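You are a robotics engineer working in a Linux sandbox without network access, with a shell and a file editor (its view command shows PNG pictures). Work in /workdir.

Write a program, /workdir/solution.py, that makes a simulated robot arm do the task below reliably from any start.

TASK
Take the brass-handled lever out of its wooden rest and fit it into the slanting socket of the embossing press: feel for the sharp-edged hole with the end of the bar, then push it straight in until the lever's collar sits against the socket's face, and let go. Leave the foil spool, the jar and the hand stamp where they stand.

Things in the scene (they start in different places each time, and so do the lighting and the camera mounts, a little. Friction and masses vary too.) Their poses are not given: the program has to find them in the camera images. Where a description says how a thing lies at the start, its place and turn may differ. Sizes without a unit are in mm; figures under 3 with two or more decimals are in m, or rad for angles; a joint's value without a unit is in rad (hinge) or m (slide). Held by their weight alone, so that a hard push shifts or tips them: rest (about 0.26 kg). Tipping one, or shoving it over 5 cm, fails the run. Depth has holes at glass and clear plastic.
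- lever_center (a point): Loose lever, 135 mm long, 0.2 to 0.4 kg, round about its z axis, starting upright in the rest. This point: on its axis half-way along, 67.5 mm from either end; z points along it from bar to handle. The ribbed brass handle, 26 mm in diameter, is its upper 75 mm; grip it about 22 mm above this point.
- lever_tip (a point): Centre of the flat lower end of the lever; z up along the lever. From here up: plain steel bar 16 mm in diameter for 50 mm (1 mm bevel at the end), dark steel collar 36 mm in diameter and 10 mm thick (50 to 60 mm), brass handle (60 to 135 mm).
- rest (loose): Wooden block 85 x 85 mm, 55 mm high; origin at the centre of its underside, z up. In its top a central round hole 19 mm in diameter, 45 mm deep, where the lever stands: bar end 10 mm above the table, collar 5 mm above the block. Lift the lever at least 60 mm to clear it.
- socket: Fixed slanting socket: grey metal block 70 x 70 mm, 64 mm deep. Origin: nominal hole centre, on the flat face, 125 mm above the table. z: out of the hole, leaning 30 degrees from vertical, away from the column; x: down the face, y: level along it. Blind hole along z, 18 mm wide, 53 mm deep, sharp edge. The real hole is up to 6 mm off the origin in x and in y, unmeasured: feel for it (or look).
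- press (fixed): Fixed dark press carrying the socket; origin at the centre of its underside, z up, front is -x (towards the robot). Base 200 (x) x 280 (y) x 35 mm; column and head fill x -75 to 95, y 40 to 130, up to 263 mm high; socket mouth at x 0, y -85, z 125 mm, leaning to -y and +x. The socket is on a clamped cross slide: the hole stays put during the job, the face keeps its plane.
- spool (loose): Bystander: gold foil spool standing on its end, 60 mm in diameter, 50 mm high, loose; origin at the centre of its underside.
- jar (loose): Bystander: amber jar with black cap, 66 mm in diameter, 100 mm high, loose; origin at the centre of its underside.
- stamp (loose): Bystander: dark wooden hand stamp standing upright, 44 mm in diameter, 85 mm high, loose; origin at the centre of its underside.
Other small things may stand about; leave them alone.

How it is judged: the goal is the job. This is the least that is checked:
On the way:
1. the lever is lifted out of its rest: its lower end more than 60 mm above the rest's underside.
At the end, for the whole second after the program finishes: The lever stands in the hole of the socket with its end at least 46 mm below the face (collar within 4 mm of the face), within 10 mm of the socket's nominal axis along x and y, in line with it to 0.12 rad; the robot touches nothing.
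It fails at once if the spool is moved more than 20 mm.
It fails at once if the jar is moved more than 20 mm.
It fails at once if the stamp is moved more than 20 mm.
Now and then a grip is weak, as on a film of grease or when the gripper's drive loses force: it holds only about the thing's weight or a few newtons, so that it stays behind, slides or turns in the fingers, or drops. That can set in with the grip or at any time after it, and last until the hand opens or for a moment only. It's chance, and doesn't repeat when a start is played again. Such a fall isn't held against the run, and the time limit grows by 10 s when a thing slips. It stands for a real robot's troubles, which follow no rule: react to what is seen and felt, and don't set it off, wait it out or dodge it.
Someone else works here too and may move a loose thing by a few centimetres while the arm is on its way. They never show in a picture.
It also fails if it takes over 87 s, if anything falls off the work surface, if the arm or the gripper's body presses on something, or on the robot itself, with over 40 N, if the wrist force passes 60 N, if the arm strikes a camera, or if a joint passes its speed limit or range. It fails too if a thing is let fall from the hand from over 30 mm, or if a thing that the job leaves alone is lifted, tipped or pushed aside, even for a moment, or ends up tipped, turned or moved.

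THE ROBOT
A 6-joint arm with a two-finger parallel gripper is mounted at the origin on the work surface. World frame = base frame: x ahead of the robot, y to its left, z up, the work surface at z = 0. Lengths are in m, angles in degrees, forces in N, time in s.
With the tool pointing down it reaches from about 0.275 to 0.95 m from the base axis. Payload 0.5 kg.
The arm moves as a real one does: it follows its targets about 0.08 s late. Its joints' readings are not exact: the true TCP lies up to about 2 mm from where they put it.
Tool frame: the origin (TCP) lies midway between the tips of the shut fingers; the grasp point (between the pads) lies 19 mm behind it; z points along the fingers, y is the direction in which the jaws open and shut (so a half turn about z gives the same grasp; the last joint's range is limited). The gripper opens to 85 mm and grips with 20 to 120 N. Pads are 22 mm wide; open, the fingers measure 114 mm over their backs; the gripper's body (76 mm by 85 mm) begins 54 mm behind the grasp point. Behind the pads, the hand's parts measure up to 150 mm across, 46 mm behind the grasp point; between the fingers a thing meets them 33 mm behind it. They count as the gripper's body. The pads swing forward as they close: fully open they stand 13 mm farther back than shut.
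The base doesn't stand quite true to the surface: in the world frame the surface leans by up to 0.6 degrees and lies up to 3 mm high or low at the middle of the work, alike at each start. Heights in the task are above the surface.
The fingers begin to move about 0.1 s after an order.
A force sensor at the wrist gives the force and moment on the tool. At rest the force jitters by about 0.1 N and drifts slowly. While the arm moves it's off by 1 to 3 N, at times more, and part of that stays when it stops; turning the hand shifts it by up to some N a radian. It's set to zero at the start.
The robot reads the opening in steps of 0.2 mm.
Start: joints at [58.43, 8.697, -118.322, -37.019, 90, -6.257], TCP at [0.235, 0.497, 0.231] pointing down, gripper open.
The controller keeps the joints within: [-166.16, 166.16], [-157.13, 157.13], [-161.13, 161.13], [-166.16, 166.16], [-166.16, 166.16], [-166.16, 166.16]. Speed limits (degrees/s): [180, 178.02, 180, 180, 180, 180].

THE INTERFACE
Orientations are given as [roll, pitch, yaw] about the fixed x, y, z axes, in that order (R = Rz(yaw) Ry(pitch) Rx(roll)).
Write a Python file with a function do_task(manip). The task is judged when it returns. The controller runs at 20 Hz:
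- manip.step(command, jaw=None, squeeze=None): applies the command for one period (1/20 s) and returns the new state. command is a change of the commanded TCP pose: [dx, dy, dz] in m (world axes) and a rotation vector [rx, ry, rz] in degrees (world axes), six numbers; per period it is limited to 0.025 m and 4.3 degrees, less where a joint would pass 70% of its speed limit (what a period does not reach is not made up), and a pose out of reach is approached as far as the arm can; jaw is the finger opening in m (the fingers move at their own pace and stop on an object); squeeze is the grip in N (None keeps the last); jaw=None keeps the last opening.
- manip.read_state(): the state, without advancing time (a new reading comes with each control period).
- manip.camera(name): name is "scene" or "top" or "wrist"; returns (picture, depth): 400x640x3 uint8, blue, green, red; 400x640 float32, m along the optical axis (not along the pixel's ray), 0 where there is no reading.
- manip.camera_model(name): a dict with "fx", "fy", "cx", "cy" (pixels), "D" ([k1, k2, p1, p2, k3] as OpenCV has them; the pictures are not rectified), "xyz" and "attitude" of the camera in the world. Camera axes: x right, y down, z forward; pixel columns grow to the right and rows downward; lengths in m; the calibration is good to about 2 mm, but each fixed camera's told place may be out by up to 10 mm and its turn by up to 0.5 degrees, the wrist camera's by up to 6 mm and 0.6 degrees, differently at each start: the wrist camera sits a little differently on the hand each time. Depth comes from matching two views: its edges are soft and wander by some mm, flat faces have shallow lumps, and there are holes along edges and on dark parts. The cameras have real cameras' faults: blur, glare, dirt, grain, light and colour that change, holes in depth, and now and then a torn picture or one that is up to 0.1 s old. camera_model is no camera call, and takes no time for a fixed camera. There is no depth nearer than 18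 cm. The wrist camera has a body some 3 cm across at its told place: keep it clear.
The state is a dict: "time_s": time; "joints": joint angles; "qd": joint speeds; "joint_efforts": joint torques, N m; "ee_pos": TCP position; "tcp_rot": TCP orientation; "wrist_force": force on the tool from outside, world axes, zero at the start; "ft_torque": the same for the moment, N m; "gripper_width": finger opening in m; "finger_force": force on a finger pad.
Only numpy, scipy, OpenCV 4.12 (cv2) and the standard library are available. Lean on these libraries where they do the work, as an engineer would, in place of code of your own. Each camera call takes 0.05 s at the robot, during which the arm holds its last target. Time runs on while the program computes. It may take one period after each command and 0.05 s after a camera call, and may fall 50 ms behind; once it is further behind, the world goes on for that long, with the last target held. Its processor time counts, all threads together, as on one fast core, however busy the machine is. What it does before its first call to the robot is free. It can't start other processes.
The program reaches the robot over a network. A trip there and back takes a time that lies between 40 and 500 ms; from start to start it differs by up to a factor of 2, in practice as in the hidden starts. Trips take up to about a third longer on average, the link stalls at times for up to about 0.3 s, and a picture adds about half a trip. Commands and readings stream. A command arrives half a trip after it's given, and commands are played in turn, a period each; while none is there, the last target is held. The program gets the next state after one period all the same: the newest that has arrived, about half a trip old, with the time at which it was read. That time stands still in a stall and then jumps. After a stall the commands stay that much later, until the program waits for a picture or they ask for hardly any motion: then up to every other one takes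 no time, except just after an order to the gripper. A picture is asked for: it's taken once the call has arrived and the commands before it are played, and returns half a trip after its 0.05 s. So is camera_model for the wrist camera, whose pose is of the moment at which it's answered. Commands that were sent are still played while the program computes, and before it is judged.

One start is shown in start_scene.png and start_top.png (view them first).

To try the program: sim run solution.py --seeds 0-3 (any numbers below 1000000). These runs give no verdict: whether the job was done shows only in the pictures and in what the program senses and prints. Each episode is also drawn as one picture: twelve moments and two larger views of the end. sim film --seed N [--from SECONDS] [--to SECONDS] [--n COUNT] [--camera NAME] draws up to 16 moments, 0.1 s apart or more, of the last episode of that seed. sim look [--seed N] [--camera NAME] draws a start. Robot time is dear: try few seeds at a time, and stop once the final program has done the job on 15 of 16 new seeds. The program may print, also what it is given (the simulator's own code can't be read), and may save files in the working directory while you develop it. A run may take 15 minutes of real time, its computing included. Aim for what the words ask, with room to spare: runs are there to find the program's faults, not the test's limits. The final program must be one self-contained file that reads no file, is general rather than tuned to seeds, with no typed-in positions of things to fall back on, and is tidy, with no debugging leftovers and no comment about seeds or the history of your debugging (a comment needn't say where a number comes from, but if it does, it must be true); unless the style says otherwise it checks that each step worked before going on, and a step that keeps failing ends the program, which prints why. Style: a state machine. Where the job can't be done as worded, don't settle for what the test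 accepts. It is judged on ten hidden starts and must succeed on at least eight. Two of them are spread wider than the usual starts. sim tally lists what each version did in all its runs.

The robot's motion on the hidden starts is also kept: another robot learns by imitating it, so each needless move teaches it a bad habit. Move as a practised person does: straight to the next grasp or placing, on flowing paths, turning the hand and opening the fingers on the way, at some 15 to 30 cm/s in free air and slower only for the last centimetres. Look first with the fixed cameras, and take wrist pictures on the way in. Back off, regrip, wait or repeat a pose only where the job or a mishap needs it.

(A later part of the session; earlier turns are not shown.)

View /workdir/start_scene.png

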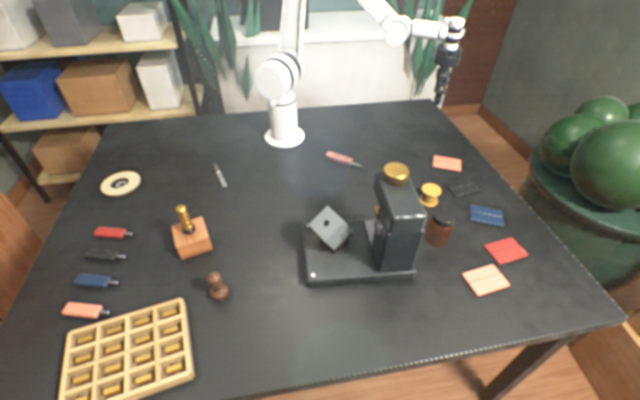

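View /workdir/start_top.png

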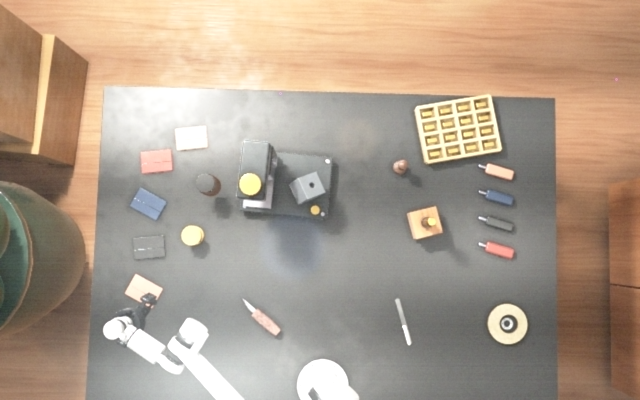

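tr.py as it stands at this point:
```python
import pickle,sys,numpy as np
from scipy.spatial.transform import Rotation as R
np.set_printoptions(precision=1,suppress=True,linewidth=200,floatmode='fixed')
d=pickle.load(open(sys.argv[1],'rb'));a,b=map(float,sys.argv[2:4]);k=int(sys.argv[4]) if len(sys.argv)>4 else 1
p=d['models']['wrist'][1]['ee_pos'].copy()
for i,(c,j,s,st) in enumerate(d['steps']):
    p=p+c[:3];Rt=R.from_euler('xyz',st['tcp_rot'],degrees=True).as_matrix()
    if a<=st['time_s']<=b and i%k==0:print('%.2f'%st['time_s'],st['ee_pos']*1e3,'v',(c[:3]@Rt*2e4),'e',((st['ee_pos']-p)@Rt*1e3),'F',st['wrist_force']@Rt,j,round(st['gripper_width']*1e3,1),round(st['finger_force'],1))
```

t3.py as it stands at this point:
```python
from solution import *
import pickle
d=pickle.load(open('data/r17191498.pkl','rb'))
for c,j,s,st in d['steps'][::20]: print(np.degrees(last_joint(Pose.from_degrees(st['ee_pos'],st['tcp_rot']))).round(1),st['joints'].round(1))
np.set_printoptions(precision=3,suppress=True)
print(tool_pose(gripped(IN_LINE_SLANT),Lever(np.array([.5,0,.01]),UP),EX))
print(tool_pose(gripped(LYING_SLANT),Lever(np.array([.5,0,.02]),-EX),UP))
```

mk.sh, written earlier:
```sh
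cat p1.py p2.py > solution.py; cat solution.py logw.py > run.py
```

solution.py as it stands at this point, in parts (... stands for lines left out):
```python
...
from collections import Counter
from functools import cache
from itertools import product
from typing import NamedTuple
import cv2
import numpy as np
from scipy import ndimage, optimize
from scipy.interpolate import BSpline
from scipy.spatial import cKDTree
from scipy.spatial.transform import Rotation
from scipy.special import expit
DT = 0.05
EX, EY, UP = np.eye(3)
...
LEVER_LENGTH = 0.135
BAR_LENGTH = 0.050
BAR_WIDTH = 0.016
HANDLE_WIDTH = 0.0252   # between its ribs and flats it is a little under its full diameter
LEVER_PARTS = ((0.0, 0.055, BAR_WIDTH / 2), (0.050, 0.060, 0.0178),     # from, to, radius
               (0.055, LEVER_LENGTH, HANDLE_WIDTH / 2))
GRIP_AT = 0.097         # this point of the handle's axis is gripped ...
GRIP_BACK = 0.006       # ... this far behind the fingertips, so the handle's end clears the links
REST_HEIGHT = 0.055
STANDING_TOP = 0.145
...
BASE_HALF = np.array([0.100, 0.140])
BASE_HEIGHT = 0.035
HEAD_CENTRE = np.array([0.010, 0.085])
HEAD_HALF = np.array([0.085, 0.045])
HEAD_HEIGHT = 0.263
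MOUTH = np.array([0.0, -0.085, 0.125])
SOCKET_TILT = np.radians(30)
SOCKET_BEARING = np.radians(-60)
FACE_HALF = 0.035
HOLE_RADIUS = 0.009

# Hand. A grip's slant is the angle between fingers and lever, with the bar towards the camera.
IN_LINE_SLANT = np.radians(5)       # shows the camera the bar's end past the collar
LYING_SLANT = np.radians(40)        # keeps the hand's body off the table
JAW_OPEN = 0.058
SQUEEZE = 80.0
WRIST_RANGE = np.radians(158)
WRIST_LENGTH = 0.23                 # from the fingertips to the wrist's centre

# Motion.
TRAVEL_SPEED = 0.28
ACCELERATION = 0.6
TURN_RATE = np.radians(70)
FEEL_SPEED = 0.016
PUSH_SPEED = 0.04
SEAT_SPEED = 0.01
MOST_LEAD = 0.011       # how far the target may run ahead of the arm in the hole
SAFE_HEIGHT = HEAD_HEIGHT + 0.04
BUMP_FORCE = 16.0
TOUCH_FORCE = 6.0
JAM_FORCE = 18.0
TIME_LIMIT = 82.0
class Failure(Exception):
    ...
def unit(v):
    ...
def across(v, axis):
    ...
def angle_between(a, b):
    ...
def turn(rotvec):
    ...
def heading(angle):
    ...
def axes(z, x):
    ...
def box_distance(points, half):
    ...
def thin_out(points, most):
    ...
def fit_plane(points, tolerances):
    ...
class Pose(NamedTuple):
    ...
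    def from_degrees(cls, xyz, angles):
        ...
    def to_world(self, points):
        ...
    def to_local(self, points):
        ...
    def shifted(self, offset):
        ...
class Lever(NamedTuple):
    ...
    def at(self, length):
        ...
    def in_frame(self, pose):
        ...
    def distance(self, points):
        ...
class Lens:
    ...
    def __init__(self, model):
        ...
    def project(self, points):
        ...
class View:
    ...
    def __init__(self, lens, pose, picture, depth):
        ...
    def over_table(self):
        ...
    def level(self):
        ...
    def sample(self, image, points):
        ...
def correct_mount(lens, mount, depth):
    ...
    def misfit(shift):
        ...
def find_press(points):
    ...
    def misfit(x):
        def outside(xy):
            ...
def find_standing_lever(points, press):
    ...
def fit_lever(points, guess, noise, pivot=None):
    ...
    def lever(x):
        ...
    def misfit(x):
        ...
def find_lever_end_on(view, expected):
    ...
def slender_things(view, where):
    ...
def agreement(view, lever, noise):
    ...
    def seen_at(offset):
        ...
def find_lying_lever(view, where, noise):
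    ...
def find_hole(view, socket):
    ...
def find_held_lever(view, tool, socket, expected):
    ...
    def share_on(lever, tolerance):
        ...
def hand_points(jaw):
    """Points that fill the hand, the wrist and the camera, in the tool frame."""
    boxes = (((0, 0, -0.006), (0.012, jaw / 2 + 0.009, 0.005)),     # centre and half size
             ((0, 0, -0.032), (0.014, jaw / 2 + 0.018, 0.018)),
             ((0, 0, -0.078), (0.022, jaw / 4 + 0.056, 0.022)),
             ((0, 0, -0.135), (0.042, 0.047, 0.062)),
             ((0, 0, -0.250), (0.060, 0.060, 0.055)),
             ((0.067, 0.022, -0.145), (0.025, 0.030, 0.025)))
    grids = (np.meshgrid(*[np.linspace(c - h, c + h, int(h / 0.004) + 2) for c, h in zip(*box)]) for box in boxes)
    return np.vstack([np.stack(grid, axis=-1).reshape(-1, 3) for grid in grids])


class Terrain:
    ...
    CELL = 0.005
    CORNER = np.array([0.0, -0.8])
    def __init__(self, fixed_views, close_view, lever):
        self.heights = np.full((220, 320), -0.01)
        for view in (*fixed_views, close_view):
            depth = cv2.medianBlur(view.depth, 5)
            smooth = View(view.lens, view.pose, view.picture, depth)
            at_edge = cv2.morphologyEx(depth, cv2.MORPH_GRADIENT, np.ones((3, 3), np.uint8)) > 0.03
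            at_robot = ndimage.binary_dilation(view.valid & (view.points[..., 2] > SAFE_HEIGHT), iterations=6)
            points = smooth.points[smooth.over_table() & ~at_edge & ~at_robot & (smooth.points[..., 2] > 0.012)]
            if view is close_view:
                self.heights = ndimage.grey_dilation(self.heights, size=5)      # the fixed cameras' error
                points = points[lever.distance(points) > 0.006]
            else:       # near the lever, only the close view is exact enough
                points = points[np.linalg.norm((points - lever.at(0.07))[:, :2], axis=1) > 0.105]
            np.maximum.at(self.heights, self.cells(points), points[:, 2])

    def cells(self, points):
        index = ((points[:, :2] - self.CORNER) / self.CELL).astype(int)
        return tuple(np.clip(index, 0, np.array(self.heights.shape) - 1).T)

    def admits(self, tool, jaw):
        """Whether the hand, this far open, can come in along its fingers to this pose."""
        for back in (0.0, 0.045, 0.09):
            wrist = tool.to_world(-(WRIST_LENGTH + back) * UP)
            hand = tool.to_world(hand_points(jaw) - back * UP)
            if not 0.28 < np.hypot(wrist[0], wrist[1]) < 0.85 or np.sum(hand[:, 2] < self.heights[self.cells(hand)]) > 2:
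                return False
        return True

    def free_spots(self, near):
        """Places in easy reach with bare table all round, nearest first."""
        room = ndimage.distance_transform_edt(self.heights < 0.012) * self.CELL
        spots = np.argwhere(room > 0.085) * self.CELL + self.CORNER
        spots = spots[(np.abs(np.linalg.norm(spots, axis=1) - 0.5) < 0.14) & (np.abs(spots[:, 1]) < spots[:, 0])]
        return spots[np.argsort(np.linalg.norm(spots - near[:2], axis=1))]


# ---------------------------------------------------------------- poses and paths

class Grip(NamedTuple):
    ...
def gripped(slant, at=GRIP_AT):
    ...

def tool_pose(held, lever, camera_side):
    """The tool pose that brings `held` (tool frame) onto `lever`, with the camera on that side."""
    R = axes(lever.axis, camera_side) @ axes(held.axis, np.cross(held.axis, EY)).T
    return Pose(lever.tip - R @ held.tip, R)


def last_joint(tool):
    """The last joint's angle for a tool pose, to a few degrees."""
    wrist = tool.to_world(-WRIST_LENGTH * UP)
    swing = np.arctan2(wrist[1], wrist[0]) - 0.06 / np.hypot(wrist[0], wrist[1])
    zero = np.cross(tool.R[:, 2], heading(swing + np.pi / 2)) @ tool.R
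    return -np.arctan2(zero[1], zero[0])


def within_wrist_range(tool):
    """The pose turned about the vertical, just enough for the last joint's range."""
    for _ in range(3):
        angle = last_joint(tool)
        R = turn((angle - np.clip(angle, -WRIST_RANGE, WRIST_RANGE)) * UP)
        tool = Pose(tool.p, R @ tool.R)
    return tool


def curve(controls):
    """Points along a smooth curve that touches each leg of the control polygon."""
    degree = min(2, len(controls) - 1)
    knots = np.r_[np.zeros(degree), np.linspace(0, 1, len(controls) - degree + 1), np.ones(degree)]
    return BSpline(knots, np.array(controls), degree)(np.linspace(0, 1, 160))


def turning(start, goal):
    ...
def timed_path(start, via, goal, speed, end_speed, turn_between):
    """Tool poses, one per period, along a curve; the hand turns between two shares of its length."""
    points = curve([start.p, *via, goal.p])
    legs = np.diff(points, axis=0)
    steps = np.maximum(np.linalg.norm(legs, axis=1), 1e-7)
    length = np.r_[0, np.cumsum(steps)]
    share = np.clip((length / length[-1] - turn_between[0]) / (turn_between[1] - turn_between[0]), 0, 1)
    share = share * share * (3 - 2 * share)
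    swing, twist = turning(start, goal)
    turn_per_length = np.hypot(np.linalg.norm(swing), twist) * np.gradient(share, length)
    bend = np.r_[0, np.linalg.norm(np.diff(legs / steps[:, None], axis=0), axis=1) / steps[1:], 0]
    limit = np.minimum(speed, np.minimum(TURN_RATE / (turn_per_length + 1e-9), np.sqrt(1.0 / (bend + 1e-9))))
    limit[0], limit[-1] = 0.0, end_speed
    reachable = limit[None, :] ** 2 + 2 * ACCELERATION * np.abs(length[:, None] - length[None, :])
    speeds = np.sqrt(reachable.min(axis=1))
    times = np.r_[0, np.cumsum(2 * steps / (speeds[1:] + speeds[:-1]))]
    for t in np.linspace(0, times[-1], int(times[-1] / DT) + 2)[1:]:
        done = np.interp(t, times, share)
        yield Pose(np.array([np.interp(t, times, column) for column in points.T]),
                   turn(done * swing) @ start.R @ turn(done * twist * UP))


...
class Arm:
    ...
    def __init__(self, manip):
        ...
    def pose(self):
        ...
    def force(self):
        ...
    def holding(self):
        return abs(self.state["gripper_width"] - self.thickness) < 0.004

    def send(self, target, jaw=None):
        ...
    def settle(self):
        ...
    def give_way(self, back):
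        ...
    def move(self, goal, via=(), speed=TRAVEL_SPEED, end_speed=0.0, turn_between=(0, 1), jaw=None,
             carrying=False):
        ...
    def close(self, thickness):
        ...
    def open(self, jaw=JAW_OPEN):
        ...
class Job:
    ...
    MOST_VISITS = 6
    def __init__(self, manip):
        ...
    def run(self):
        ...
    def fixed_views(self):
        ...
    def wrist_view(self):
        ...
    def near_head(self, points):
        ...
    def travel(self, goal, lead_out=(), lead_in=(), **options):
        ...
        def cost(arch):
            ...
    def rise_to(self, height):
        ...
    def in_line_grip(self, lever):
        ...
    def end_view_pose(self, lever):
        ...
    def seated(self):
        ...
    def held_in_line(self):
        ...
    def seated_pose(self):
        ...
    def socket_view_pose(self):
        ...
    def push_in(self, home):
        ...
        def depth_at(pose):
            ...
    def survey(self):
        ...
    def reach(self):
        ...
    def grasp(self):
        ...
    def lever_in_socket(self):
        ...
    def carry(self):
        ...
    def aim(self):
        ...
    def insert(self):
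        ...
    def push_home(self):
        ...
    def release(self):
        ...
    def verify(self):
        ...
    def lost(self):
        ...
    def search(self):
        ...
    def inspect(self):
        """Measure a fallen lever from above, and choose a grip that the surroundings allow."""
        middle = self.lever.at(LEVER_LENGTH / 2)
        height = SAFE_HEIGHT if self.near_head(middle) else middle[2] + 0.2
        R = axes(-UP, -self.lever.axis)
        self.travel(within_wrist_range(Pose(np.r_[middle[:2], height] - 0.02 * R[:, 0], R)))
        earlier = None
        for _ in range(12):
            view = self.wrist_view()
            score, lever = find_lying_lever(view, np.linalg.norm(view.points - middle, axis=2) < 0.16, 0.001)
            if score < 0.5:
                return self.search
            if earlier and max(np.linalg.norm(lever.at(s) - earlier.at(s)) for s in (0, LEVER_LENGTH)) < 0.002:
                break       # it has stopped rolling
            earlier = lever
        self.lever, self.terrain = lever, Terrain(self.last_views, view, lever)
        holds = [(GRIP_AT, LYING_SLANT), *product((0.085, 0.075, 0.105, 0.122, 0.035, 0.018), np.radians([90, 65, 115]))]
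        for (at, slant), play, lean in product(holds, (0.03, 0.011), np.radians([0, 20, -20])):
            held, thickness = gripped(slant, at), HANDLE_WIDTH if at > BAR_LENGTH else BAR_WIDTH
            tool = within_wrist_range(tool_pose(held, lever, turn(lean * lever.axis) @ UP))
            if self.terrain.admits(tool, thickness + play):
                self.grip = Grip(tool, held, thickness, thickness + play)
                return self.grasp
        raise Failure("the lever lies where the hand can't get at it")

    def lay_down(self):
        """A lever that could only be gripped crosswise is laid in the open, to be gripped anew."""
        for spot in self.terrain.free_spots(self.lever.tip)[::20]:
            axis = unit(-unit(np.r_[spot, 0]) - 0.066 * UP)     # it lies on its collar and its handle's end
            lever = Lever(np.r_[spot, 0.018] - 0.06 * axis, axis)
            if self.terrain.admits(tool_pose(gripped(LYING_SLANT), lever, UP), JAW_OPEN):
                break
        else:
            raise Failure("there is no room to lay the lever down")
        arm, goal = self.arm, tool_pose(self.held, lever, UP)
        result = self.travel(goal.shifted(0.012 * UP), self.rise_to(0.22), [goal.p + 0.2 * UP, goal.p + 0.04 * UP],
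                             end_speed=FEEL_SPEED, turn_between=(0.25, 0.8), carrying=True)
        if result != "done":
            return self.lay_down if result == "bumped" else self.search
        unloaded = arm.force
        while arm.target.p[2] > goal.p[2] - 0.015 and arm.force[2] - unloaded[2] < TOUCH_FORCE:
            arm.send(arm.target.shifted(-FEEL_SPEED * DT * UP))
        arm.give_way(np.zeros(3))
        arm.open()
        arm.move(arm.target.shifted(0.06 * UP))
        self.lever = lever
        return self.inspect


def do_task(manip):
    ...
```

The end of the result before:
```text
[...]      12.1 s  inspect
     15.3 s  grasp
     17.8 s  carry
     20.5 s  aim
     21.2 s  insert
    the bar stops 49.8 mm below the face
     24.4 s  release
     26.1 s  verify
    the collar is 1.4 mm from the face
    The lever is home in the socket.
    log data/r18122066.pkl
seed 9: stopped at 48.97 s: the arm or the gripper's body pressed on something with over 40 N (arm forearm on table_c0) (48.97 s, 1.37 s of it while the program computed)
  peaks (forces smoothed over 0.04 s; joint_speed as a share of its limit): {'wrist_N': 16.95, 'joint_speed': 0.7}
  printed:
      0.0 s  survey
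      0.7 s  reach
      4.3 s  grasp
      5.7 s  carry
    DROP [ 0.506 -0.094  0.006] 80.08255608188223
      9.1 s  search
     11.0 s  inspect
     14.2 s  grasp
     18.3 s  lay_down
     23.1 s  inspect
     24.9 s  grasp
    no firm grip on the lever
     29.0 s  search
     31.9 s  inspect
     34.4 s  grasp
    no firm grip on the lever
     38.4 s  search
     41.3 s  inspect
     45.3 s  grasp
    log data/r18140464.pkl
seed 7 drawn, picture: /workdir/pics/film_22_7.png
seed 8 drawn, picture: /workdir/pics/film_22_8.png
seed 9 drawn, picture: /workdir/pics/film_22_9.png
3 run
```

```bash
cd /workdir; sed -i "s/,j,round(st/,st['joints'].round(0),j,round(st/" tr.py; python3 tr.py data/r18140464.pkl 22 49 8; echo;  python3 tr.py data/r18120934.pkl 14.8 17.2 2;python3 tr.py data/r18120934.pkl 21 24 3
```

View /workdir/pics/film_22_9.png

```text
22.17 [ 492.0 -351.5   14.3] v [0.0 0.0 0.0] e [ 1.8 -0.2  0.1] F [ -3.9   2.3 -11.5] [ -41.0   40.0 -118.0  -72.0   90.0   -6.0] 0.058 12.7 79.5
22.57 [ 491.4 -350.9   13.4] v [  4.8  -0.0 -70.8] e [ 0.4 -0.4  7.3] F [-1.1  1.9  0.3] [ -41.0   40.0 -118.0  -72.0   90.0   -6.0] None 48.3 0.0
22.96 [ 491.1 -350.6   42.4] v [  4.7  -0.0 -70.8] e [-1.4 -0.4 29.0] F [-1.7  1.2  2.3] [ -41.0   36.0 -119.0  -68.0   90.0   -6.0] None 58.0 0.0
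23.38 [ 490.3 -349.8   76.5] v [ -43.8   -0.5 -146.5] e [ 6.7 -0.5 21.8] F [-0.9  2.2  0.7] [ -41.0   31.0 -119.0  -64.0   90.0   -6.0] None 58.0 0.0
23.77 [ 473.7 -335.6  130.8] v [ -65.3   -1.2 -198.1] e [16.8 -2.0 55.0] F [-1.8  2.1  1.4] [ -41.0   22.0 -120.0  -55.0   90.0   -6.0] None 58.0 0.0
24.17 [ 449.7 -316.9  207.5] v [0.0 0.0 0.0] e [ 0.4 -3.3  9.5] F [-1.7  2.3 -0.1] [ -41.0   11.0 -120.0  -41.0   90.0   -6.0] None 58.0 0.0
25.12 [ 447.7 -318.9  218.1] v [-33.2   5.2   0.6] e [ 2.9 -1.0 -1.1] F [-1.3  2.3  0.3] [ -42.0   10.0 -119.0  -39.0   90.0   -6.0] 0.0552 58.0 0.0
25.52 [ 419.3 -306.4  212.2] v [-109.1   14.2  109.2] e [ 23.9  -2.3 -16.4] F [-0.9  2.1  0.4] [ -43.0    6.0 -129.0  -53.0   91.0   -7.0] 0.0552 55.3 0.0
25.92 [ 396.9 -295.5  176.8] v [-80.3  -0.8 145.3] e [ 27.8  -0.1 -31.1] F [-2.3  1.8 -0.3] [ -45.0   16.0 -145.0  -99.0   94.0   -8.0] 0.0552 55.3 0.0
26.32 [ 393.2 -292.6  122.7] v [-81.2  -0.1 159.0] e [ 36.4  -0.5 -44.3] F [-1.4  1.4  0.2] [ -47.0   42.0 -147.0 -140.0   97.0   -8.0] 0.0552 55.3 0.0
26.73 [ 407.2 -306.1   68.0] v [ 29.8  -0.5 159.7] e [ 11.2   2.2 -54.3] F [-2.8  3.2 -0.3] [ -47.0   55.0 -141.0 -150.0   97.0   -7.0] 0.0552 55.3 0.0
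27.12 [ 446.4 -335.4   36.4] v [0.0 0.0 0.0] e [ 20.9   2.5 -15.5] F [-1.2  2.8  0.2] [ -45.0   59.0 -132.0 -146.0   96.0   -7.0] 0.0 55.3 0.0
27.52 [ 450.7 -334.9   32.4] v [0.0 0.0 0.0] e [ 20.3  -0.5 -10.5] F [-1.2  2.3 -0.9] [ -45.0   60.0 -131.0 -145.0   96.0   -6.0] 0.0 19.4 0.0
27.92 [ 451.6 -335.5   34.4] v [0.0 0.0 0.0] e [ 22.6  -0.5 -11.0] F [  7.5   2.1 -15.5] [ -45.0   60.0 -131.0 -146.0   96.0   -6.0] 0.0552 0.2 8.6
28.32 [ 451.3 -335.0   31.8] v [ -7.3  -0.1 -40.1] e [20.8 -0.7 -7.0] F [-1.1  2.3 -0.9] [ -45.0   60.0 -131.0 -145.0   96.0   -6.0] None 50.9 0.0
28.73 [ 437.6 -322.1   41.6] v [ -26.2   -0.6 -140.1] e [23.4 -2.9 22.1] F [-1.6  2.0 -0.2] [ -45.0   59.0 -135.0 -147.0   96.0   -7.0] None 55.3 0.0
29.12 [ 407.0 -300.4   69.9] v [ 50.6   0.0 -51.9] e [14.7 -2.4 -2.7] F [-1.0  2.6 -1.0] [ -46.0   55.0 -141.0 -151.0   97.0   -7.0] 0.058 55.3 0.0
29.52 [ 405.1 -300.8  102.5] v [ 194.4    0.1 -199.1] e [-20.0  -1.0  31.0] F [-1.9  2.2  0.0] [ -46.0   48.0 -144.0 -146.0   97.0   -7.0] 0.058 58.0 0.0
29.92 [ 404.5 -300.8  205.4] v [  74.7   -1.5 -259.5] e [-12.0  -0.4  45.6] F [-0.6  1.6 -2.1] [ -46.0   23.0 -147.0 -122.0   97.0   -7.0] 0.058 58.0 0.0
30.32 [ 377.7 -283.3  269.6] v [-142.2   -0.6 -201.9] e [46.1  1.5 56.2] F [0.8 1.0 0.9] [ -46.0   -6.0 -143.0  -72.0   94.0   -8.0] 0.058 58.0 0.0
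30.73 [ 316.9 -237.2  314.0] v [-87.8  -0.0 -54.9] e [58.6  0.6 28.4] F [-0.7  1.1 -0.1] [ -46.0  -21.0 -132.0  -24.0   91.0   -9.0] 0.058 58.0 0.0
31.12 [ 289.8 -215.0  333.1] v [0.0 0.0 0.0] e [30.9 -0.9  9.1] F [-1.3  2.5  0.1] [ -46.0  -26.0 -131.0  -14.0   90.0  -10.0] None 58.0 0.0
31.52 [ 290.1 -215.8  334.9] v [0.0 0.0 0.0] e [31.6 -0.4  7.3] F [-1.6  2.4  0.1] [ -46.0  -26.0 -130.0  -14.0   90.0  -10.0] None 58.0 0.0
32.42 [ 290.2 -216.0  334.7] v [18.0 -2.2 10.5] e [30.9 -0.2  6.9] F [-1.4  2.4  0.4] [ -46.0  -26.0 -130.0  -14.0   90.0  -10.0] None 58.0 0.0
32.81 [ 304.6 -226.2  325.0] v [218.0 -26.8 128.0] e [ -2.4   5.6 -13.4] F [-0.2  1.9  0.7] [ -46.0  -23.0 -130.0  -17.0   90.0   -9.0] None 58.0 0.0
33.21 [ 377.8 -268.1  272.8] v [239.0 -20.9 139.8] e [-14.2   6.9 -18.2] F [1.6 1.6 1.5] [ -43.0   -6.0 -126.0  -30.0   90.0   -8.0] None 58.0 0.0
33.61 [ 449.2 -309.0  221.9] v [33.6 -1.8 19.7] e [16.9  5.0  1.9] F [-1.9  1.4  0.9] [ -41.0    9.0 -119.0  -38.0   90.0   -8.0] None 58.0 0.0
34.58 [ 464.0 -314.6  214.8] v [-28.4   3.1   0.4] e [33.0  1.8  8.5] F [-1.1  2.5  0.7] [ -40.0   11.0 -118.0  -39.0   90.0   -8.0] 0.0552 58.0 0.0
34.99 [ 443.6 -302.4  215.5] v [-154.0   15.4   76.7] e [57.3 -2.5 -0.1] F [-0.8  3.6 -0.1] [ -41.0    8.0 -125.0  -48.0   91.0   -9.0] 0.0552 55.3 0.0
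35.38 [ 409.2 -285.9  186.6] v [-85.6   1.7 126.5] e [52.2 -0.8 -4.7] F [-1.6  1.6 -0.2] [ -44.0   13.0 -144.0  -93.0   95.0  -11.0] 0.0552 55.3 0.0
35.79 [ 404.8 -283.6  128.3] v [-103.1    0.1  143.2] e [53.5 -0.6 -2.8] F [-2.1  1.2 -1.6] [ -46.0   42.0 -147.0 -142.0  100.0  -10.0] 0.0552 55.3 0.0
36.18 [ 419.4 -295.9   67.0] v [ 28.8   0.3 174.1] e [33.0  1.7 -7.1] F [-1.7  1.4 -1.9] [ -46.0   56.0 -140.0 -151.0  100.0   -9.0] 0.0552 55.3 0.0
36.45 [ 450.3 -315.9   44.2] v [0.0 0.0 0.0] e [37.0  2.0  1.0] F [-1.3  3.4 -0.4] [ -45.0   59.0 -134.0 -148.0   99.0   -9.0] 0.0 55.3 0.0
36.98 [ 461.4 -322.9   29.9] v [0.0 0.0 0.0] e [36.1  1.9 20.2] F [-1.0  2.1 -1.0] [ -44.0   61.0 -131.0 -146.0   98.0   -8.0] 0.0 38.2 0.0
37.38 [ 461.5 -323.0   29.5] v [0.0 0.0 0.0] e [35.9  1.9 20.4] F [-0.4  1.7 -3.7] [ -44.0   61.0 -131.0 -146.0   98.0   -8.0] 0.0552 11.0 57.7
37.78 [ 461.5 -323.0   29.1] v [ -6.8  -0.0 -40.2] e [36.1  1.9 23.4] F [-1.2  1.7 -0.9] [ -44.0   61.0 -131.0 -146.0   98.0   -8.0] None 50.5 0.0
38.18 [ 450.7 -313.4   36.3] v [ -24.4   -0.5 -140.5] e [39.7 -0.2 57.5] F [-2.0  1.0 -1.1] [ -44.0   60.0 -133.0 -147.0   99.0   -9.0] None 55.3 0.0
38.59 [ 415.9 -291.9   67.0] v [ 51.3  -0.1 -51.3] e [30.6  0.3 28.5] F [-1.3  2.3 -1.0] [ -46.0   56.0 -141.0 -151.0  100.0  -10.0] 0.058 55.3 0.0
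38.98 [ 413.5 -292.0   95.6] v [ 196.9   -0.4 -196.9] e [-8.0  1.7 64.3] F [-2.4  3.2 -0.7] [ -46.0   50.0 -143.0 -148.0  100.0  -10.0] 0.058 58.0 0.0
39.38 [ 413.3 -292.2  195.2] v [  80.8   -6.9 -258.3] e [-2.1  2.8 81.4] F [-1.9  1.2 -1.6] [ -46.0   27.0 -147.0 -127.0  100.0  -10.0] 0.058 58.0 0.0
39.78 [ 388.3 -277.3  265.5] v [-135.5   -7.9 -207.0] e [70.6  5.8 85.4] F [-0.9  2.7  0.5] [ -46.0   -4.0 -143.0  -77.0   96.0  -10.0] 0.058 58.0 0.0
40.18 [ 328.2 -234.3  307.6] v [-86.1  -1.2 -57.8] e [95.2  3.1 47.8] F [-1.4  1.7  0.5] [ -45.0  -20.0 -133.0  -28.0   91.0  -10.0] 0.058 58.0 0.0
40.58 [ 295.7 -208.7  330.6] v [0.0 0.0 0.0] e [63.5  0.3 19.9] F [-1.4  1.8  0.6] [ -45.0  -26.0 -131.0  -15.0   90.0  -10.0] None 58.0 0.0
40.98 [ 296.0 -209.6  332.6] v [0.0 0.0 0.0] e [64.2  0.9 17.9] F [-1.2  2.5  0.7] [ -45.0  -26.0 -131.0  -15.0   90.0  -10.0] None 58.0 0.0
41.83 [ 296.1 -209.8  332.5] v [19.9 -0.8  9.8] e [63.4  1.0 17.6] F [-1.2  2.3  0.7] [ -45.0  -26.0 -131.0  -15.0   90.0  -10.0] None 58.0 0.0
42.23 [ 316.9 -225.3  319.7] v [115.2 -17.8  57.1] e [46.1 -1.4  9.0] F [-1.8  1.7  0.8] [ -44.0  -21.0 -130.0  -19.0   90.0   -3.0] None 58.0 0.0
42.62 [ 352.0 -247.9  298.0] v [ 62.4 -44.4  37.2] e [ 46.1 -25.6  13.3] F [-1.6  3.2 -0.6] [ -43.0  -13.0 -128.0  -25.0   90.0   25.0] None 58.0 0.0
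43.02 [ 377.1 -264.0  283.4] v [ 30.6 -61.1  33.2] e [ 29.5 -45.5  14.0] F [-0.1  3.2  0.0] [ -43.0   -7.0 -126.0  -28.0   90.0   53.0] None 58.0 0.0
43.42 [ 399.6 -278.4  270.4] v [ -0.9 -68.7  33.5] e [  5.4 -53.4  13.8] F [ 0.4  2.9 -0.2] [ -42.0   -3.0 -124.0  -31.0   90.0   81.0] None 58.0 0.0
43.83 [ 423.6 -293.8  256.3] v [-38.5 -68.6  38.3] e [-20.3 -49.0  13.5] F [1.1 2.5 0.4] [ -41.0    2.0 -121.0  -33.0   90.0  110.0] None 58.0 0.0
44.23 [ 452.0 -312.1  239.9] v [-112.1  -72.0   65.0] e [-35.6 -30.5  10.4] F [ 2.0  0.5 -0.3] [ -41.0    8.0 -118.0  -36.0   90.0  139.0] None 58.0 0.0
44.62 [ 491.2 -337.0  215.6] v [0.0 0.0 0.0] e [-57.4 -21.6  18.8] F [1.1 1.1 0.9] [ -40.0   15.0 -112.0  -38.0   90.0  158.0] None 58.0 0.0
45.52 [ 495.8 -336.7  217.3] v [63.7 13.0  0.8] e [-68.3 -21.2  17.5] F [2.0 1.1 0.9] [ -40.0   16.0 -112.0  -38.0   90.0  158.0] 0.0552 58.0 0.0
45.91 [ 468.2 -318.2  217.1] v [64.0 31.8  6.2] e [-65.8 -37.5  20.7] F [2.7 2.1 0.1] [ -40.0   11.0 -120.0  -47.0   91.0  143.0] 0.0552 55.3 0.0
46.31 [ 445.2 -305.5  211.7] v [33.5 43.7  5.9] e [-38.7 -57.4  30.1] F [3.0 3.0 0.6] [ -42.0    9.0 -130.0  -62.0   92.0  116.0] 0.0552 55.3 0.0
46.71 [ 428.0 -296.1  207.7] v [ 9.3 49.6  8.8] e [ -8.2 -64.4  35.4] F [ 1.6  2.5 -0.7] [ -43.0    9.0 -138.0  -80.0   94.0   89.0] 0.0552 55.3 0.0
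47.11 [ 413.5 -288.0  195.6] v [-14.1  47.7  16.7] e [ 19.5 -55.2  42.7] F [ 1.0  2.4 -0.7] [ -44.0   15.0 -144.0 -100.0   96.0   62.0] 0.0552 55.3 0.0
47.51 [ 402.5 -282.0  178.1] v [-36.2  37.4  30.8] e [ 37.2 -35.4  48.2] F [ 0.6  2.1 -0.4] [ -45.0   26.0 -149.0 -124.0   98.0   35.0] 0.0552 55.3 0.0
47.91 [ 394.6 -276.7  151.4] v [-72.6  23.8  68.5] e [ 40.8 -12.8  48.2] F [-1.4  3.3 -0.5] [ -47.0   43.0 -149.0 -149.0  100.0    9.0] 0.0552 55.3 0.0
48.30 [ 397.9 -280.4   98.2] v [-113.9    0.6  138.1] e [47.8  1.7 42.0] F [-2.2  1.3 -1.9] [ -47.0   60.0 -143.0 -166.0  101.0   -8.0] 0.0552 55.3 0.0
48.72 [ 428.1 -303.7   46.1] v [  1.1   0.0 163.4] e [36.8  4.7 39.3] F [-2.6  1.9 -1.5] [ -46.0   67.0 -134.0 -164.0  100.0   -8.0] 0.0552 55.3 0.0

14.82 [ 218.3 -274.3  164.8] v [-86.7  32.7 123.5] e [ 14.2  -5.5 -18.2] F [-0.1  1.0 -1.1] [ -82.0   -9.0 -155.0  -51.0  124.0  -78.0] 0.0552 55.3 0.0
14.92 [ 216.6 -275.0  151.7] v [-105.8   40.9  137.7] e [ 17.2  -6.7 -20.9] F [ 1.4  0.1 -3.6] [ -86.0   -5.0 -156.0  -52.0  129.0  -82.0] 0.0552 55.3 0.0
15.02 [ 215.9 -275.4  135.7] v [-115.4   46.9  128.0] e [ 19.6  -7.8 -20.9] F [ 0.2  2.8 -1.4] [ -89.0    1.0 -156.0  -53.0  135.0  -87.0] 0.0552 55.3 0.0
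15.12 [ 215.8 -274.8  117.2] v [-119.8   51.6  122.0] e [ 19.7  -9.0 -19.5] F [ 0.5  1.9 -1.7] [ -91.0    8.0 -156.0  -54.0  140.0  -92.0] 0.0552 55.3 0.0
15.22 [ 216.5 -273.5   98.5] v [-115.4   51.7  126.1] e [ 18.3  -9.9 -19.2] F [-0.3  1.5 -0.8] [ -93.0   14.0 -156.0  -56.0  142.0  -95.0] 0.0552 55.3 0.0
15.32 [ 218.1 -275.1   80.2] v [-93.3  40.7 145.6] e [ 16.1  -6.5 -21.8] F [ 0.8  2.9 -1.5] [ -93.0   20.0 -156.0  -63.0  143.0  -95.0] 0.0552 55.3 0.0
15.43 [ 220.6 -275.0   66.2] v [-13.4   5.0 131.3] e [ 10.4  -3.4 -25.8] F [-0.8  1.2 -1.9] [ -92.0   26.0 -156.0  -68.0  143.0  -95.0] 0.0552 55.3 0.0
15.52 [ 226.2 -274.1   53.7] v [ -0.5  -1.7 175.9] e [  3.9   0.3 -30.7] F [-1.0  1.4 -2.1] [ -91.0   31.0 -156.0  -75.0  144.0  -93.0] 0.0552 55.3 0.0
15.61 [ 234.9 -270.2   43.1] v [ -0.6  -1.1 178.5] e [ -0.1   0.2 -34.8] F [-2.1  2.5 -1.4] [ -90.0   36.0 -156.0  -82.0  144.0  -90.0] 0.0552 55.3 0.0
15.72 [ 250.4 -265.0   33.4] v [ -0.4  -0.9 132.9] e [  0.2  -1.0 -30.6] F [ 0.0  2.6 -0.1] [ -87.0   42.0 -156.0  -92.0  145.0  -86.0] 0.0552 55.3 0.0
15.82 [ 263.1 -260.9   24.2] v [-0.2 -0.3 74.1] e [ -0.5  -1.6 -23.3] F [-0.0  2.0 -0.7] [ -84.0   48.0 -155.0 -100.0  146.0  -82.0] 0.0552 55.3 0.0
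15.93 [ 274.7 -256.5   14.6] v [-0.0  0.0 21.1] e [ -2.2  -2.4 -10.7] F [-1.2  1.6 -1.4] [ -82.0   53.0 -154.0 -106.0  146.0  -78.0] 0.0552 55.3 0.1
16.02 [ 280.5 -256.4   13.2] v [0.0 0.0 0.0] e [ 0.1 -1.9 -5.3] F [  5.7  -8.5 -42.1] [ -81.0   55.0 -154.0 -110.0  147.0  -76.0] 0.0 55.3 15.0
16.12 [ 281.7 -256.5   13.3] v [0.0 0.0 0.0] e [ 0.9 -1.8 -4.3] F [  4.5  -8.9 -38.1] [ -81.0   55.0 -154.0 -111.0  147.0  -76.0] 0.0 55.3 13.7
16.22 [ 282.4 -258.9   13.0] v [0.0 0.0 0.0] e [ 1.8  0.6 -4.1] F [ 3.8  5.4 -7.9] [ -81.0   55.0 -153.0 -111.0  147.0  -76.0] 0.0 43.3 3.0
16.32 [ 282.9 -257.8   12.1] v [0.0 0.0 0.0] e [ 1.0 -0.1 -2.9] F [ 0.5 -2.8 -3.0] [ -81.0   55.0 -153.0 -111.0  147.0  -75.0] 0.0 28.3 2.0
16.42 [ 283.7 -257.1   12.2] v [0.0 0.0 0.0] e [ 1.4 -0.8 -2.2] F [ 4.4  0.8 -6.7] [ -81.0   55.0 -153.0 -111.0  147.0  -75.0] 0.0 23.2 79.8
16.51 [ 284.0 -256.9   12.2] v [ 27.9 -12.3 -19.8] e [-1.3  0.2  0.1] F [ 4.3  0.4 -6.7] [ -81.0   55.0 -153.0 -111.0  147.0  -75.0] None 23.2 79.8
16.62 [ 284.1 -256.7   12.2] v [ 78.7 -34.9 -55.8] e [-7.7  2.9  4.7] F [ 5.0  1.4 -5.5] [ -81.0   55.0 -153.0 -111.0  147.0  -75.0] None 23.2 79.8
16.73 [ 283.6 -256.7   13.0] v [124.5 -56.5 -89.5] e [-18.6   7.8  12.0] F [-4.0  3.4  1.6] [ -81.0   54.0 -153.0 -109.0  146.0  -75.0] None 23.2 79.0
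16.82 [ 283.6 -256.5   21.1] v [ 170.4  -78.0 -122.9] e [-28.4  12.1  19.1] F [-3.0  3.0  1.5] [ -81.0   52.0 -154.0 -108.0  146.0  -75.0] None 23.2 78.9
16.93 [ 283.6 -256.2   38.4] v [ 210.1  -96.8 -151.7] e [-35.4  15.1  24.2] F [-4.4  3.1  0.7] [ -81.0   47.0 -155.0 -104.0  146.0  -75.0] None 23.2 78.9
17.02 [ 283.6 -256.1   58.6] v [ 211.9  -98.2 -153.1] e [-41.3  17.8  28.5] F [-3.0  3.5  0.8] [ -81.0   41.0 -156.0  -99.0  146.0  -75.0] None 23.2 78.9
17.11 [ 283.6 -256.2   83.3] v [ 211.9  -98.2 -153.1] e [-43.8  19.1  30.3] F [-3.6  2.3  1.9] [ -81.0   33.0 -157.0  -92.0  146.0  -75.0] None 23.2 78.9
21.11 [662.2 -96.3 216.1] v [10.0 -0.3 12.5] e [-6.4  0.8 -4.9] F [1.6 1.6 3.5] [ -9.0  32.0 -82.0  -1.0  77.0 -79.0] None 23.2 78.9
21.27 [660.7 -92.0 210.6] v [10.0 -0.2 12.5] e [-2.8  0.0 -1.9] F [1.3 1.7 4.2] [ -9.0  32.0 -82.0  -2.0  77.0 -79.0] None 23.2 78.9
21.42 [661.1 -90.1 209.3] v [10.0 -0.3 12.5] e [-2.1  0.2 -3.0] F [1.3 1.5 3.4] [ -9.0  32.0 -83.0  -2.0  77.0 -79.0] None 23.2 78.9
21.57 [660.6 -88.4 206.8] v [10.0 -0.2 12.5] e [-1.5  0.0 -2.7] F [1.2 1.6 4.2] [ -9.0  32.0 -83.0  -3.0  77.0 -79.0] None 23.2 79.1
21.72 [660.0 -87.1 204.6] v [11.3 -0.3 14.1] e [-1.4 -0.1 -2.6] F [0.9 1.7 4.2] [ -9.0  32.0 -83.0  -3.0  77.0 -79.0] None 23.2 79.1
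21.87 [659.6 -86.0 202.4] v [18.2 -0.4 22.6] e [-2.2 -0.0 -3.6] F [0.8 1.6 3.7] [ -9.0  32.0 -83.0  -3.0  77.0 -79.0] None 23.2 79.1
22.02 [658.9 -84.0 198.8] v [25.1 -0.6 31.1] e [-3.1 -0.0 -4.8] F [0.7 1.1 3.8] [ -8.0  32.0 -84.0  -4.0  78.0 -78.0] None 23.2 79.1
22.18 [657.8 -81.5 194.1] v [0.0 0.0 0.0] e [-1.0 -0.3 -2.1] F [1.5 1.4 4.7] [ -8.0  32.0 -84.0  -4.0  78.0 -78.0] None 23.2 79.0
22.32 [657.8 -80.7 192.8] v [25.1 -0.6 31.1] e [-3.7  0.0 -5.7] F [0.3 1.3 3.9] [ -8.0  32.0 -84.0  -4.0  78.0 -78.0] None 23.2 79.1
22.47 [657.2 -78.8 189.2] v [25.1 -0.6 31.1] e [-4.9  0.1 -7.2] F [0.4 1.6 4.4] [ -8.0  33.0 -85.0  -5.0  78.0 -78.0] None 23.2 79.0
22.62 [655.9 -75.7 183.5] v [25.1 -0.6 31.1] e [-4.5 -0.1 -6.7] F [0.4 1.6 3.8] [ -8.0  33.0 -85.0  -5.0  78.0 -78.0] None 23.2 78.9
22.77 [654.9 -72.8 178.1] v [25.1 -0.6 31.1] e [-4.3 -0.0 -6.5] F [1.3 1.8 4.0] [ -8.0  33.0 -86.0  -6.0  78.0 -78.0] None 23.2 78.9
22.93 [653.9 -70.0 172.9] v [17.5 -0.4 21.7] e [-3.8 -0.0 -5.8] F [0.8 1.1 3.9] [ -7.0  33.0 -86.0  -7.0  78.0 -78.0] None 23.2 78.9
23.07 [652.9 -67.5 168.3] v [10.1 -0.2 12.6] e [-2.3 -0.1 -4.0] F [1.1 1.2 4.4] [ -7.0  33.0 -87.0  -7.0  78.0 -77.0] None 23.2 78.8
23.22 [652.3 -65.9 165.2] v [ 6.3 -0.1  7.8] e [-1.2 -0.1 -2.6] F [1.3 1.4 4.1] [ -7.0  33.0 -87.0  -8.0  78.0 -77.0] None 23.2 78.9
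23.37 [652.4 -65.3 164.2] v [ 6.3 -0.2  7.8] e [-1.3  0.2 -2.9] F [-1.5 -0.3  1.8] [ -7.0  33.0 -87.0  -8.0  78.0 -77.0] None 23.2 79.1
23.52 [652.6 -65.3 164.0] v [-47.8   1.4 -59.2] e [ 0.6  0.3 -0.7] F [-5.3 -2.9 -2.0] [ -7.0  33.0 -87.0  -8.0  78.0 -77.0] None 23.2 79.6
23.67 [652.7 -65.4 163.9] v [0.0 0.0 0.0] e [ 0.5  0.5 -0.6] F [-7.1 -5.1 -4.5] [ -7.0  33.0 -87.0  -8.0  78.0 -77.0] 0.058 23.2 80.0
23.82 [652.6 -64.7 163.7] v [0.0 0.0 0.0] e [ 1.3  0.2 -0.4] F [0.2 0.4 0.7] [ -7.0  33.0 -87.0  -8.0  78.0 -77.0] 0.058 32.9 0.0
23.98 [651.9 -64.5 163.5] v [  0.1   0.0 -43.9] e [ 1.3 -0.4  2.9] F [0.5 0.2 0.9] [ -7.0  33.0 -87.0  -8.0  78.0 -77.0] None 56.2 0.0
```

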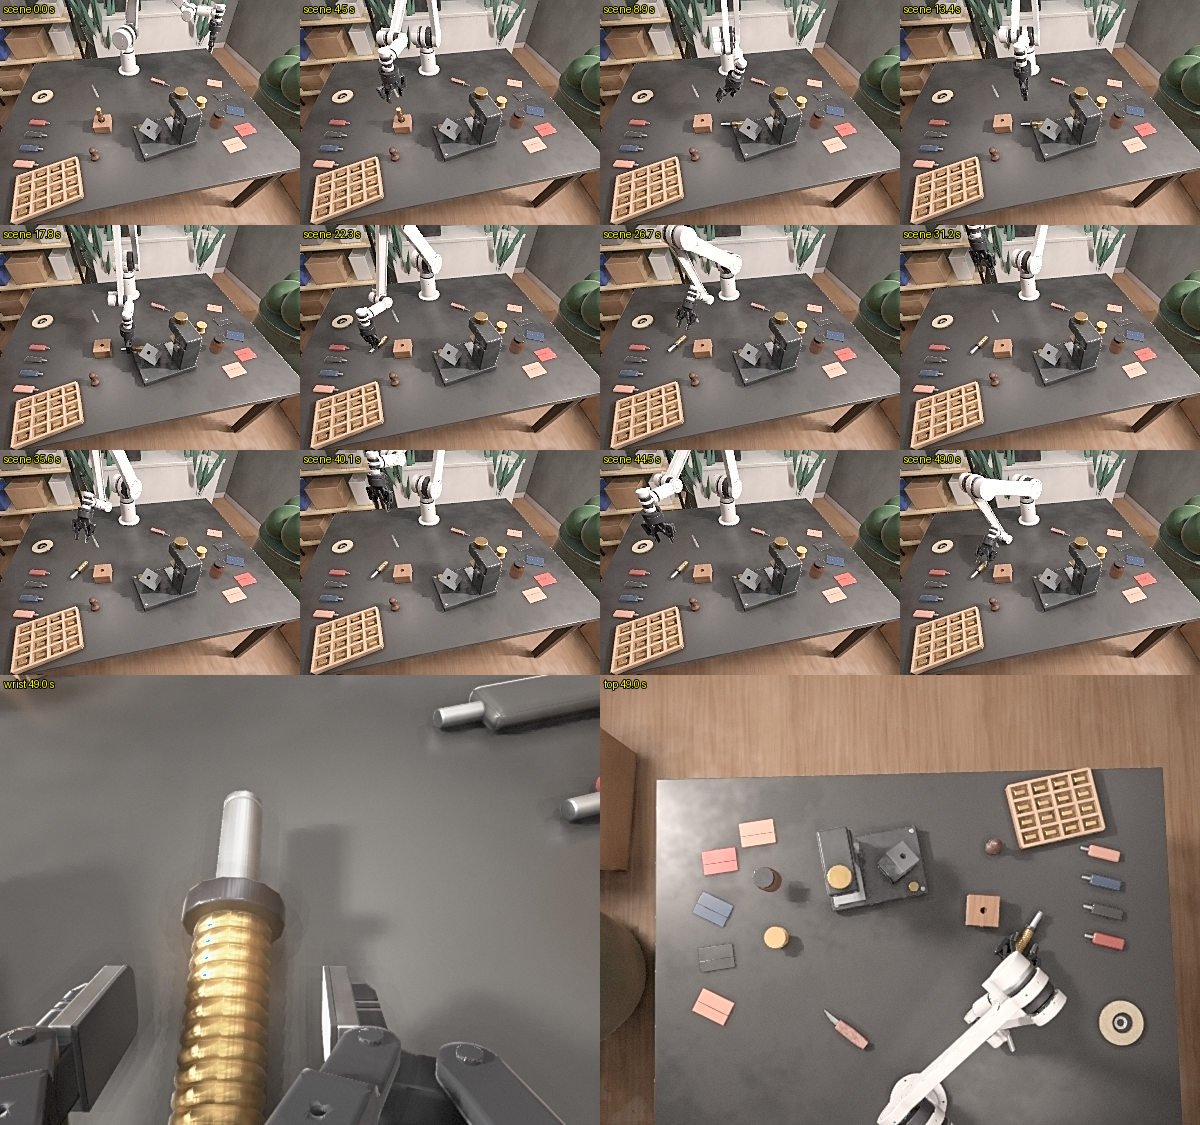

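```bash
cd /workdir; cat > kin.py <<'E'
from solution import *
import pickle
S=[s[3] for f in ('data/r18140464.pkl','data/r18120934.pkl','data/r18122066.pkl') for s in pickle.load(open(f,'rb'))['steps'][::10]]
def fk(q,x):
    d1,a2,a3,d4,d5,d6=x;r=heading(q[0]);n=heading(q[0]+np.pi/2);v=lambda a:np.sin(a)*r+np.cos(a)*UP
    a=q[1]-q[2]+q[3];u=v(a);z=np.sin(q[4])*v(a+np.pi/2)-np.cos(q[4])*n
    return d1*UP+a2*v(q[1])+a3*v(q[1]-q[2])+d4*n+d5*u+d6*z,z
r=optimize.least_squares(lambda x:np.concatenate([fk(np.radians(s['joints']),x)[0]-s['ee_pos'] for s in S]),[.2,.4,.4,.06,.1,.2]);print(r.x,abs(r.fun).max())
print(max(np.abs(fk(np.radians(s['joints']),r.x)[1]-Pose.from_degrees(s['ee_pos'],s['tcp_rot']).R[:,2]).max() for s in S))
E
python3 kin.py
```

```text
[0.25958 0.43674 0.40965 0.05996 0.1536  0.21335] 7.63361596156642e-11
1.1102230246251565e-15
```

```bash
cd /workdir; python3 - <<'E'
s=open('p2.py').read()
a=s.index("def last_joint(");b=s.index("def within_wrist_range")
s=s[:a]+'''def posture(tool):
    """The joint angles for a tool pose, and the places of the elbow and the forearm's end."""
    fingers = tool.R[:, 2]
    wrist = tool.p - HAND_LENGTH * fingers
    swing = np.arctan2(wrist[1], wrist[0]) - np.arcsin(min(SIDE_OFFSET / np.hypot(wrist[0], wrist[1]), 1))
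    ahead, left = heading(swing), heading(swing + np.pi / 2)
    pitch = np.arctan2(fingers @ ahead, fingers[2]) % (2 * np.pi) - np.pi / 2
    link = np.sin(pitch) * ahead + np.cos(pitch) * UP
    end = wrist - WRIST_LINK * link
    out, up = end @ ahead, end[2] - SHOULDER_HEIGHT
    fold = np.arccos(np.clip((out ** 2 + up ** 2 - UPPER_ARM ** 2 - FOREARM ** 2) / (2 * UPPER_ARM * FOREARM), -1, 1))
    lean = np.arctan2(out, up) - np.arctan2(FOREARM * np.sin(fold), UPPER_ARM + FOREARM * np.cos(fold))
    elbow = SHOULDER_HEIGHT * UP + UPPER_ARM * (np.sin(lean) * ahead + np.cos(lean) * UP)
    joints = [swing, lean, -fold, pitch - lean - fold, angle_between(-fingers, left),
              -np.arctan2(link @ tool.R[:, 1], link @ tool.R[:, 0])]
    return np.array(joints), elbow, end


def last_joint(tool):
    return posture(tool)[0][5]


'''+s[b:]
s=s.replace("np.clip(angle, -WRIST_RANGE, WRIST_RANGE)","np.clip(angle, JOINT_LOW[5] + 0.02, JOINT_HIGH[5] - 0.02)").replace("    for _ in range(3):\n        angle","    for _ in range(4):\n        angle")
a=s.index("    def admits(");b=s.index("    def free_spots")
s=s[:a]+'''    def admits(self, tool, jaw):
        """Whether the arm can bring the hand, this far open, along its fingers to this pose."""
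        for back in (0.0, 0.045, 0.09):
            pose = tool.shifted(-back * tool.R[:, 2])
            joints, elbow, end = posture(pose)
            if np.any(joints < JOINT_LOW) or np.any(joints > JOINT_HIGH) or np.hypot(end[0], end[1]) < 0.2:
                return False
            forearm = np.linspace(end, elbow, 8)[:, None] + 0.085 * np.array([EX, -EX, EY, -EY, -UP])
            body = np.vstack([pose.to_world(hand_points(jaw)), forearm.reshape(-1, 3)])
            if np.any(body[:, 2] < self.heights[self.cells(body)]):
                return False
        return True

'''+s[b:]
s=s.replace("        self.heights = np.full((220, 320), -0.01)\n","""        self.floor = np.percentile(close_view.points[close_view.over_table(), 2], 15)
        self.heights = np.full((220, 320), self.floor - 0.002)
""")
s=s.replace("((0, 0, -0.006), (0.012, jaw / 2 + 0.009, 0.005)), ","((0, 0, -0.007), (0.011, jaw / 2 + 0.009, 0.005)), ")
a=s.index("    turn_per_length");b=s.index("    limit[0], limit[-1]")
s=s[:a]+'''
    def pose(point, done):
        return Pose(point, turn(done * swing) @ start.R @ turn(done * twist * UP))

    joints = np.unwrap([posture(pose(*sample))[0] for sample in zip(points[::4], share[::4])], axis=0)
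    joint_gain = np.interp(length, length[::4], np.abs(np.gradient(joints, length[::4], axis=0)).max(axis=1))
    turn_gain = np.hypot(np.linalg.norm(swing), twist) * np.gradient(share, length)
    bend = np.r_[0, np.linalg.norm(np.diff(legs / steps[:, None], axis=0), axis=1) / steps[1:], 0]
    limit = 1 / np.max([np.full(len(points), 1 / speed), joint_gain / JOINT_RATE, turn_gain / TURN_RATE,
                        np.sqrt(bend / CORNERING)], axis=0)
'''+s[b:]
s=s.replace('''        done = np.interp(t, times, share)
        yield Pose(np.array([np.interp(t, times, column) for column in points.T]),
                   turn(done * swing) @ start.R @ turn(done * twist * UP))
''','''        yield pose(np.array([np.interp(t, times, column) for column in points.T]), np.interp(t, times, share))
''').replace("np.linspace(0, 1, 160)","np.linspace(0, 1, 161)")
s=s.replace('return abs(self.state["gripper_width"] - self.thickness) < 0.004','return abs(self.state["gripper_width"] - self.thickness) < 0.0045')
s=s.replace("for (at, slant), play, lean in product(holds, (0.03, 0.011), np.radians([0, 20, -20])):","for (at, slant), play in product(holds, (0.03, 0.011)):").replace("turn(lean * lever.axis) @ UP","UP")
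a=s.index("        for spot in self.terrain.free_spots");b=s.index("        result = self.travel(goal.shifted(0.012")
s=s[:a]+'''        arm, terrain = self.arm, self.terrain
        for spot, angle in product(terrain.free_spots(self.lever.tip)[:3000:60], np.radians([90, -90, 45, -45])):
            axis = unit(heading(np.arctan2(spot[1], spot[0]) + angle) - 0.066 * UP)     # on collar and handle's end
            lever = Lever(np.r_[spot, terrain.floor + 0.018] - 0.06 * axis, axis)
            goal = tool_pose(self.held, lever, UP)
            if terrain.admits(goal, JAW_OPEN) and terrain.admits(tool_pose(gripped(LYING_SLANT), lever, UP), JAW_OPEN):
                break
        else:
            raise Failure("there is no room to lay the lever down")
'''+s[b:]
open('p2.py','w').write(s)
s=open('p1.py').read()
a=s.index("WRIST_RANGE");b=s.index("\n# Motion.")
s=s[:a]+'''
# Arm: link lengths, and the joint ranges used for a grasp.
SHOULDER_HEIGHT, UPPER_ARM, FOREARM = 0.2596, 0.4367, 0.4097
SIDE_OFFSET, WRIST_LINK, HAND_LENGTH = 0.06, 0.1536, 0.2134
JOINT_LOW = np.radians([-150, -60, -152, -150, 25, -162])
JOINT_HIGH = np.radians([150, 90, -20, 150, 155, 162])
'''+s[b:]
s=s.replace("TURN_RATE = np.radians(70)\n","CORNERING = 1.0\nTURN_RATE = np.radians(70)\nJOINT_RATE = np.radians(90)\n")
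open('p1.py','w').write(s)
E
sh mk.sh; cat > t3.py <<'E'
from solution import *
import pickle,time
d=pickle.load(open('data/r18140464.pkl','rb'))
print(max(abs(np.degrees(posture(Pose.from_degrees(st['ee_pos'],st['tcp_rot']))[0])-st['joints']).max() for c,j,s,st in d['steps']))
a=Pose(np.array([.3,.3,.2]),axes(-UP,EX));t=time.time();print(len(list(timed_path(a,[],a.shifted(-.6*EY),.28,0,(0,1)))),time.time()-t)
print(len(list(timed_path(a,[],a,.28,0,(0,1)))))
E
python3 t3.py; cat solution.py drop.py logw.py > rund.py; sim run rund.py --seeds 7,9,10,11
```

```text
0.028092738858196853
53 0.004801034927368164
1
seed 7: ran (37.71 s, 0.57 s of it while the program computed)
  peaks (forces smoothed over 0.04 s; joint_speed as a share of its limit): {'wrist_N': 21.31, 'joint_speed': 0.43}
  printed:
      0.0 s  survey
      0.6 s  reach
      4.8 s  grasp
      6.3 s  carry
    DROP [ 0.386 -0.258  0.006] 174.87397614163228
      9.7 s  search
     11.7 s  inspect
     13.9 s  grasp
     16.0 s  lay_down
     21.7 s  inspect
     23.4 s  grasp
     25.9 s  carry
     30.5 s  aim
     31.0 s  insert
    the bar stops 49.5 mm below the face
     34.2 s  release
     36.0 s  verify
    the collar is 1.3 mm from the face
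    The lever is home in the socket.
    log data/r18265293.pkl
seed 9: ran (47.8 s, 0.84 s of it while the program computed)
  peaks (forces smoothed over 0.04 s; joint_speed as a share of its limit): {'wrist_N': 20.71, 'joint_speed': 0.39}
  printed:
      0.0 s  survey
      0.7 s  reach
      4.3 s  grasp
      5.7 s  carry
    DROP [ 0.506 -0.094  0.006] 80.08255608188223
      9.1 s  search
     11.0 s  inspect
     14.2 s  grasp
     18.3 s  lay_down
     22.7 s  inspect
     24.3 s  grasp
     26.9 s  carry
     30.9 s  aim
     31.5 s  insert
    the bar stops -0.3 mm below the face
     34.2 s  aim
     34.6 s  insert
    the bar stops -0.2 mm below the face
    the bar stops -0.5 mm below the face
     39.7 s  aim
     40.9 s  insert
    the bar stops 49.7 mm below the face
     44.2 s  release
     46.0 s  verify
    the collar is 1.8 mm from the face
    The lever is home in the socket.
    log data/r18273994.pkl
seed 10: ran (36.72 s, 0.78 s of it while the program computed)
  peaks (forces smoothed over 0.04 s; joint_speed as a share of its limit): {'wrist_N': 19.1, 'joint_speed': 0.37}
  printed:
      0.0 s  survey
      0.6 s  reach
      4.8 s  grasp
      6.5 s  carry
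    DROP [ 0.405 -0.255  0.006] 326.0175396085124
      9.9 s  search
     12.0 s  inspect
     16.0 s  grasp
     18.0 s  lay_down
     22.4 s  inspect
     24.1 s  grasp
     26.7 s  carry
     29.1 s  aim
     29.7 s  insert
    the bar stops 49.0 mm below the face
     33.1 s  release
     34.9 s  verify
    the collar is 2.3 mm from the face
    The lever is home in the socket.
    log data/r18264618.pkl
seed 11: ran (47.68 s, 0.74 s of it while the program computed)
  peaks (forces smoothed over 0.04 s; joint_speed as a share of its limit): {'wrist_N': 19.69, 'joint_speed': 0.49}
  printed:
      0.0 s  survey
      0.6 s  reach
      4.6 s  grasp
      6.0 s  carry
    DROP [ 0.292 -0.189  0.006] 174.87397614163228
     10.3 s  search
     11.8 s  inspect
     15.5 s  grasp
     19.7 s  lay_down
     24.3 s  inspect
     26.0 s  grasp
     28.6 s  carry
     31.3 s  aim
     31.7 s  insert
    the bar stops 0.5 mm below the face
     34.3 s  aim
     34.6 s  insert
    the bar stops 0.1 mm below the face
    the bar stops 0.0 mm below the face
    the bar stops -0.0 mm below the face
    the bar stops 0.0 mm below the face
    the bar stops 0.1 mm below the face
    the bar stops 49.9 mm below the face
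     44.1 s  release
     45.9 s  verify
    the collar is 1.0 mm from the face
    The lever is home in the socket.
    log data/r18274912.pkl
seed 7 drawn, picture: /workdir/pics/film_26_7.png
seed 9 drawn, picture: /workdir/pics/film_26_9.png
seed 10 drawn, picture: /workdir/pics/film_26_10.png
seed 11 drawn, picture: /workdir/pics/film_26_11.png
4 run
```

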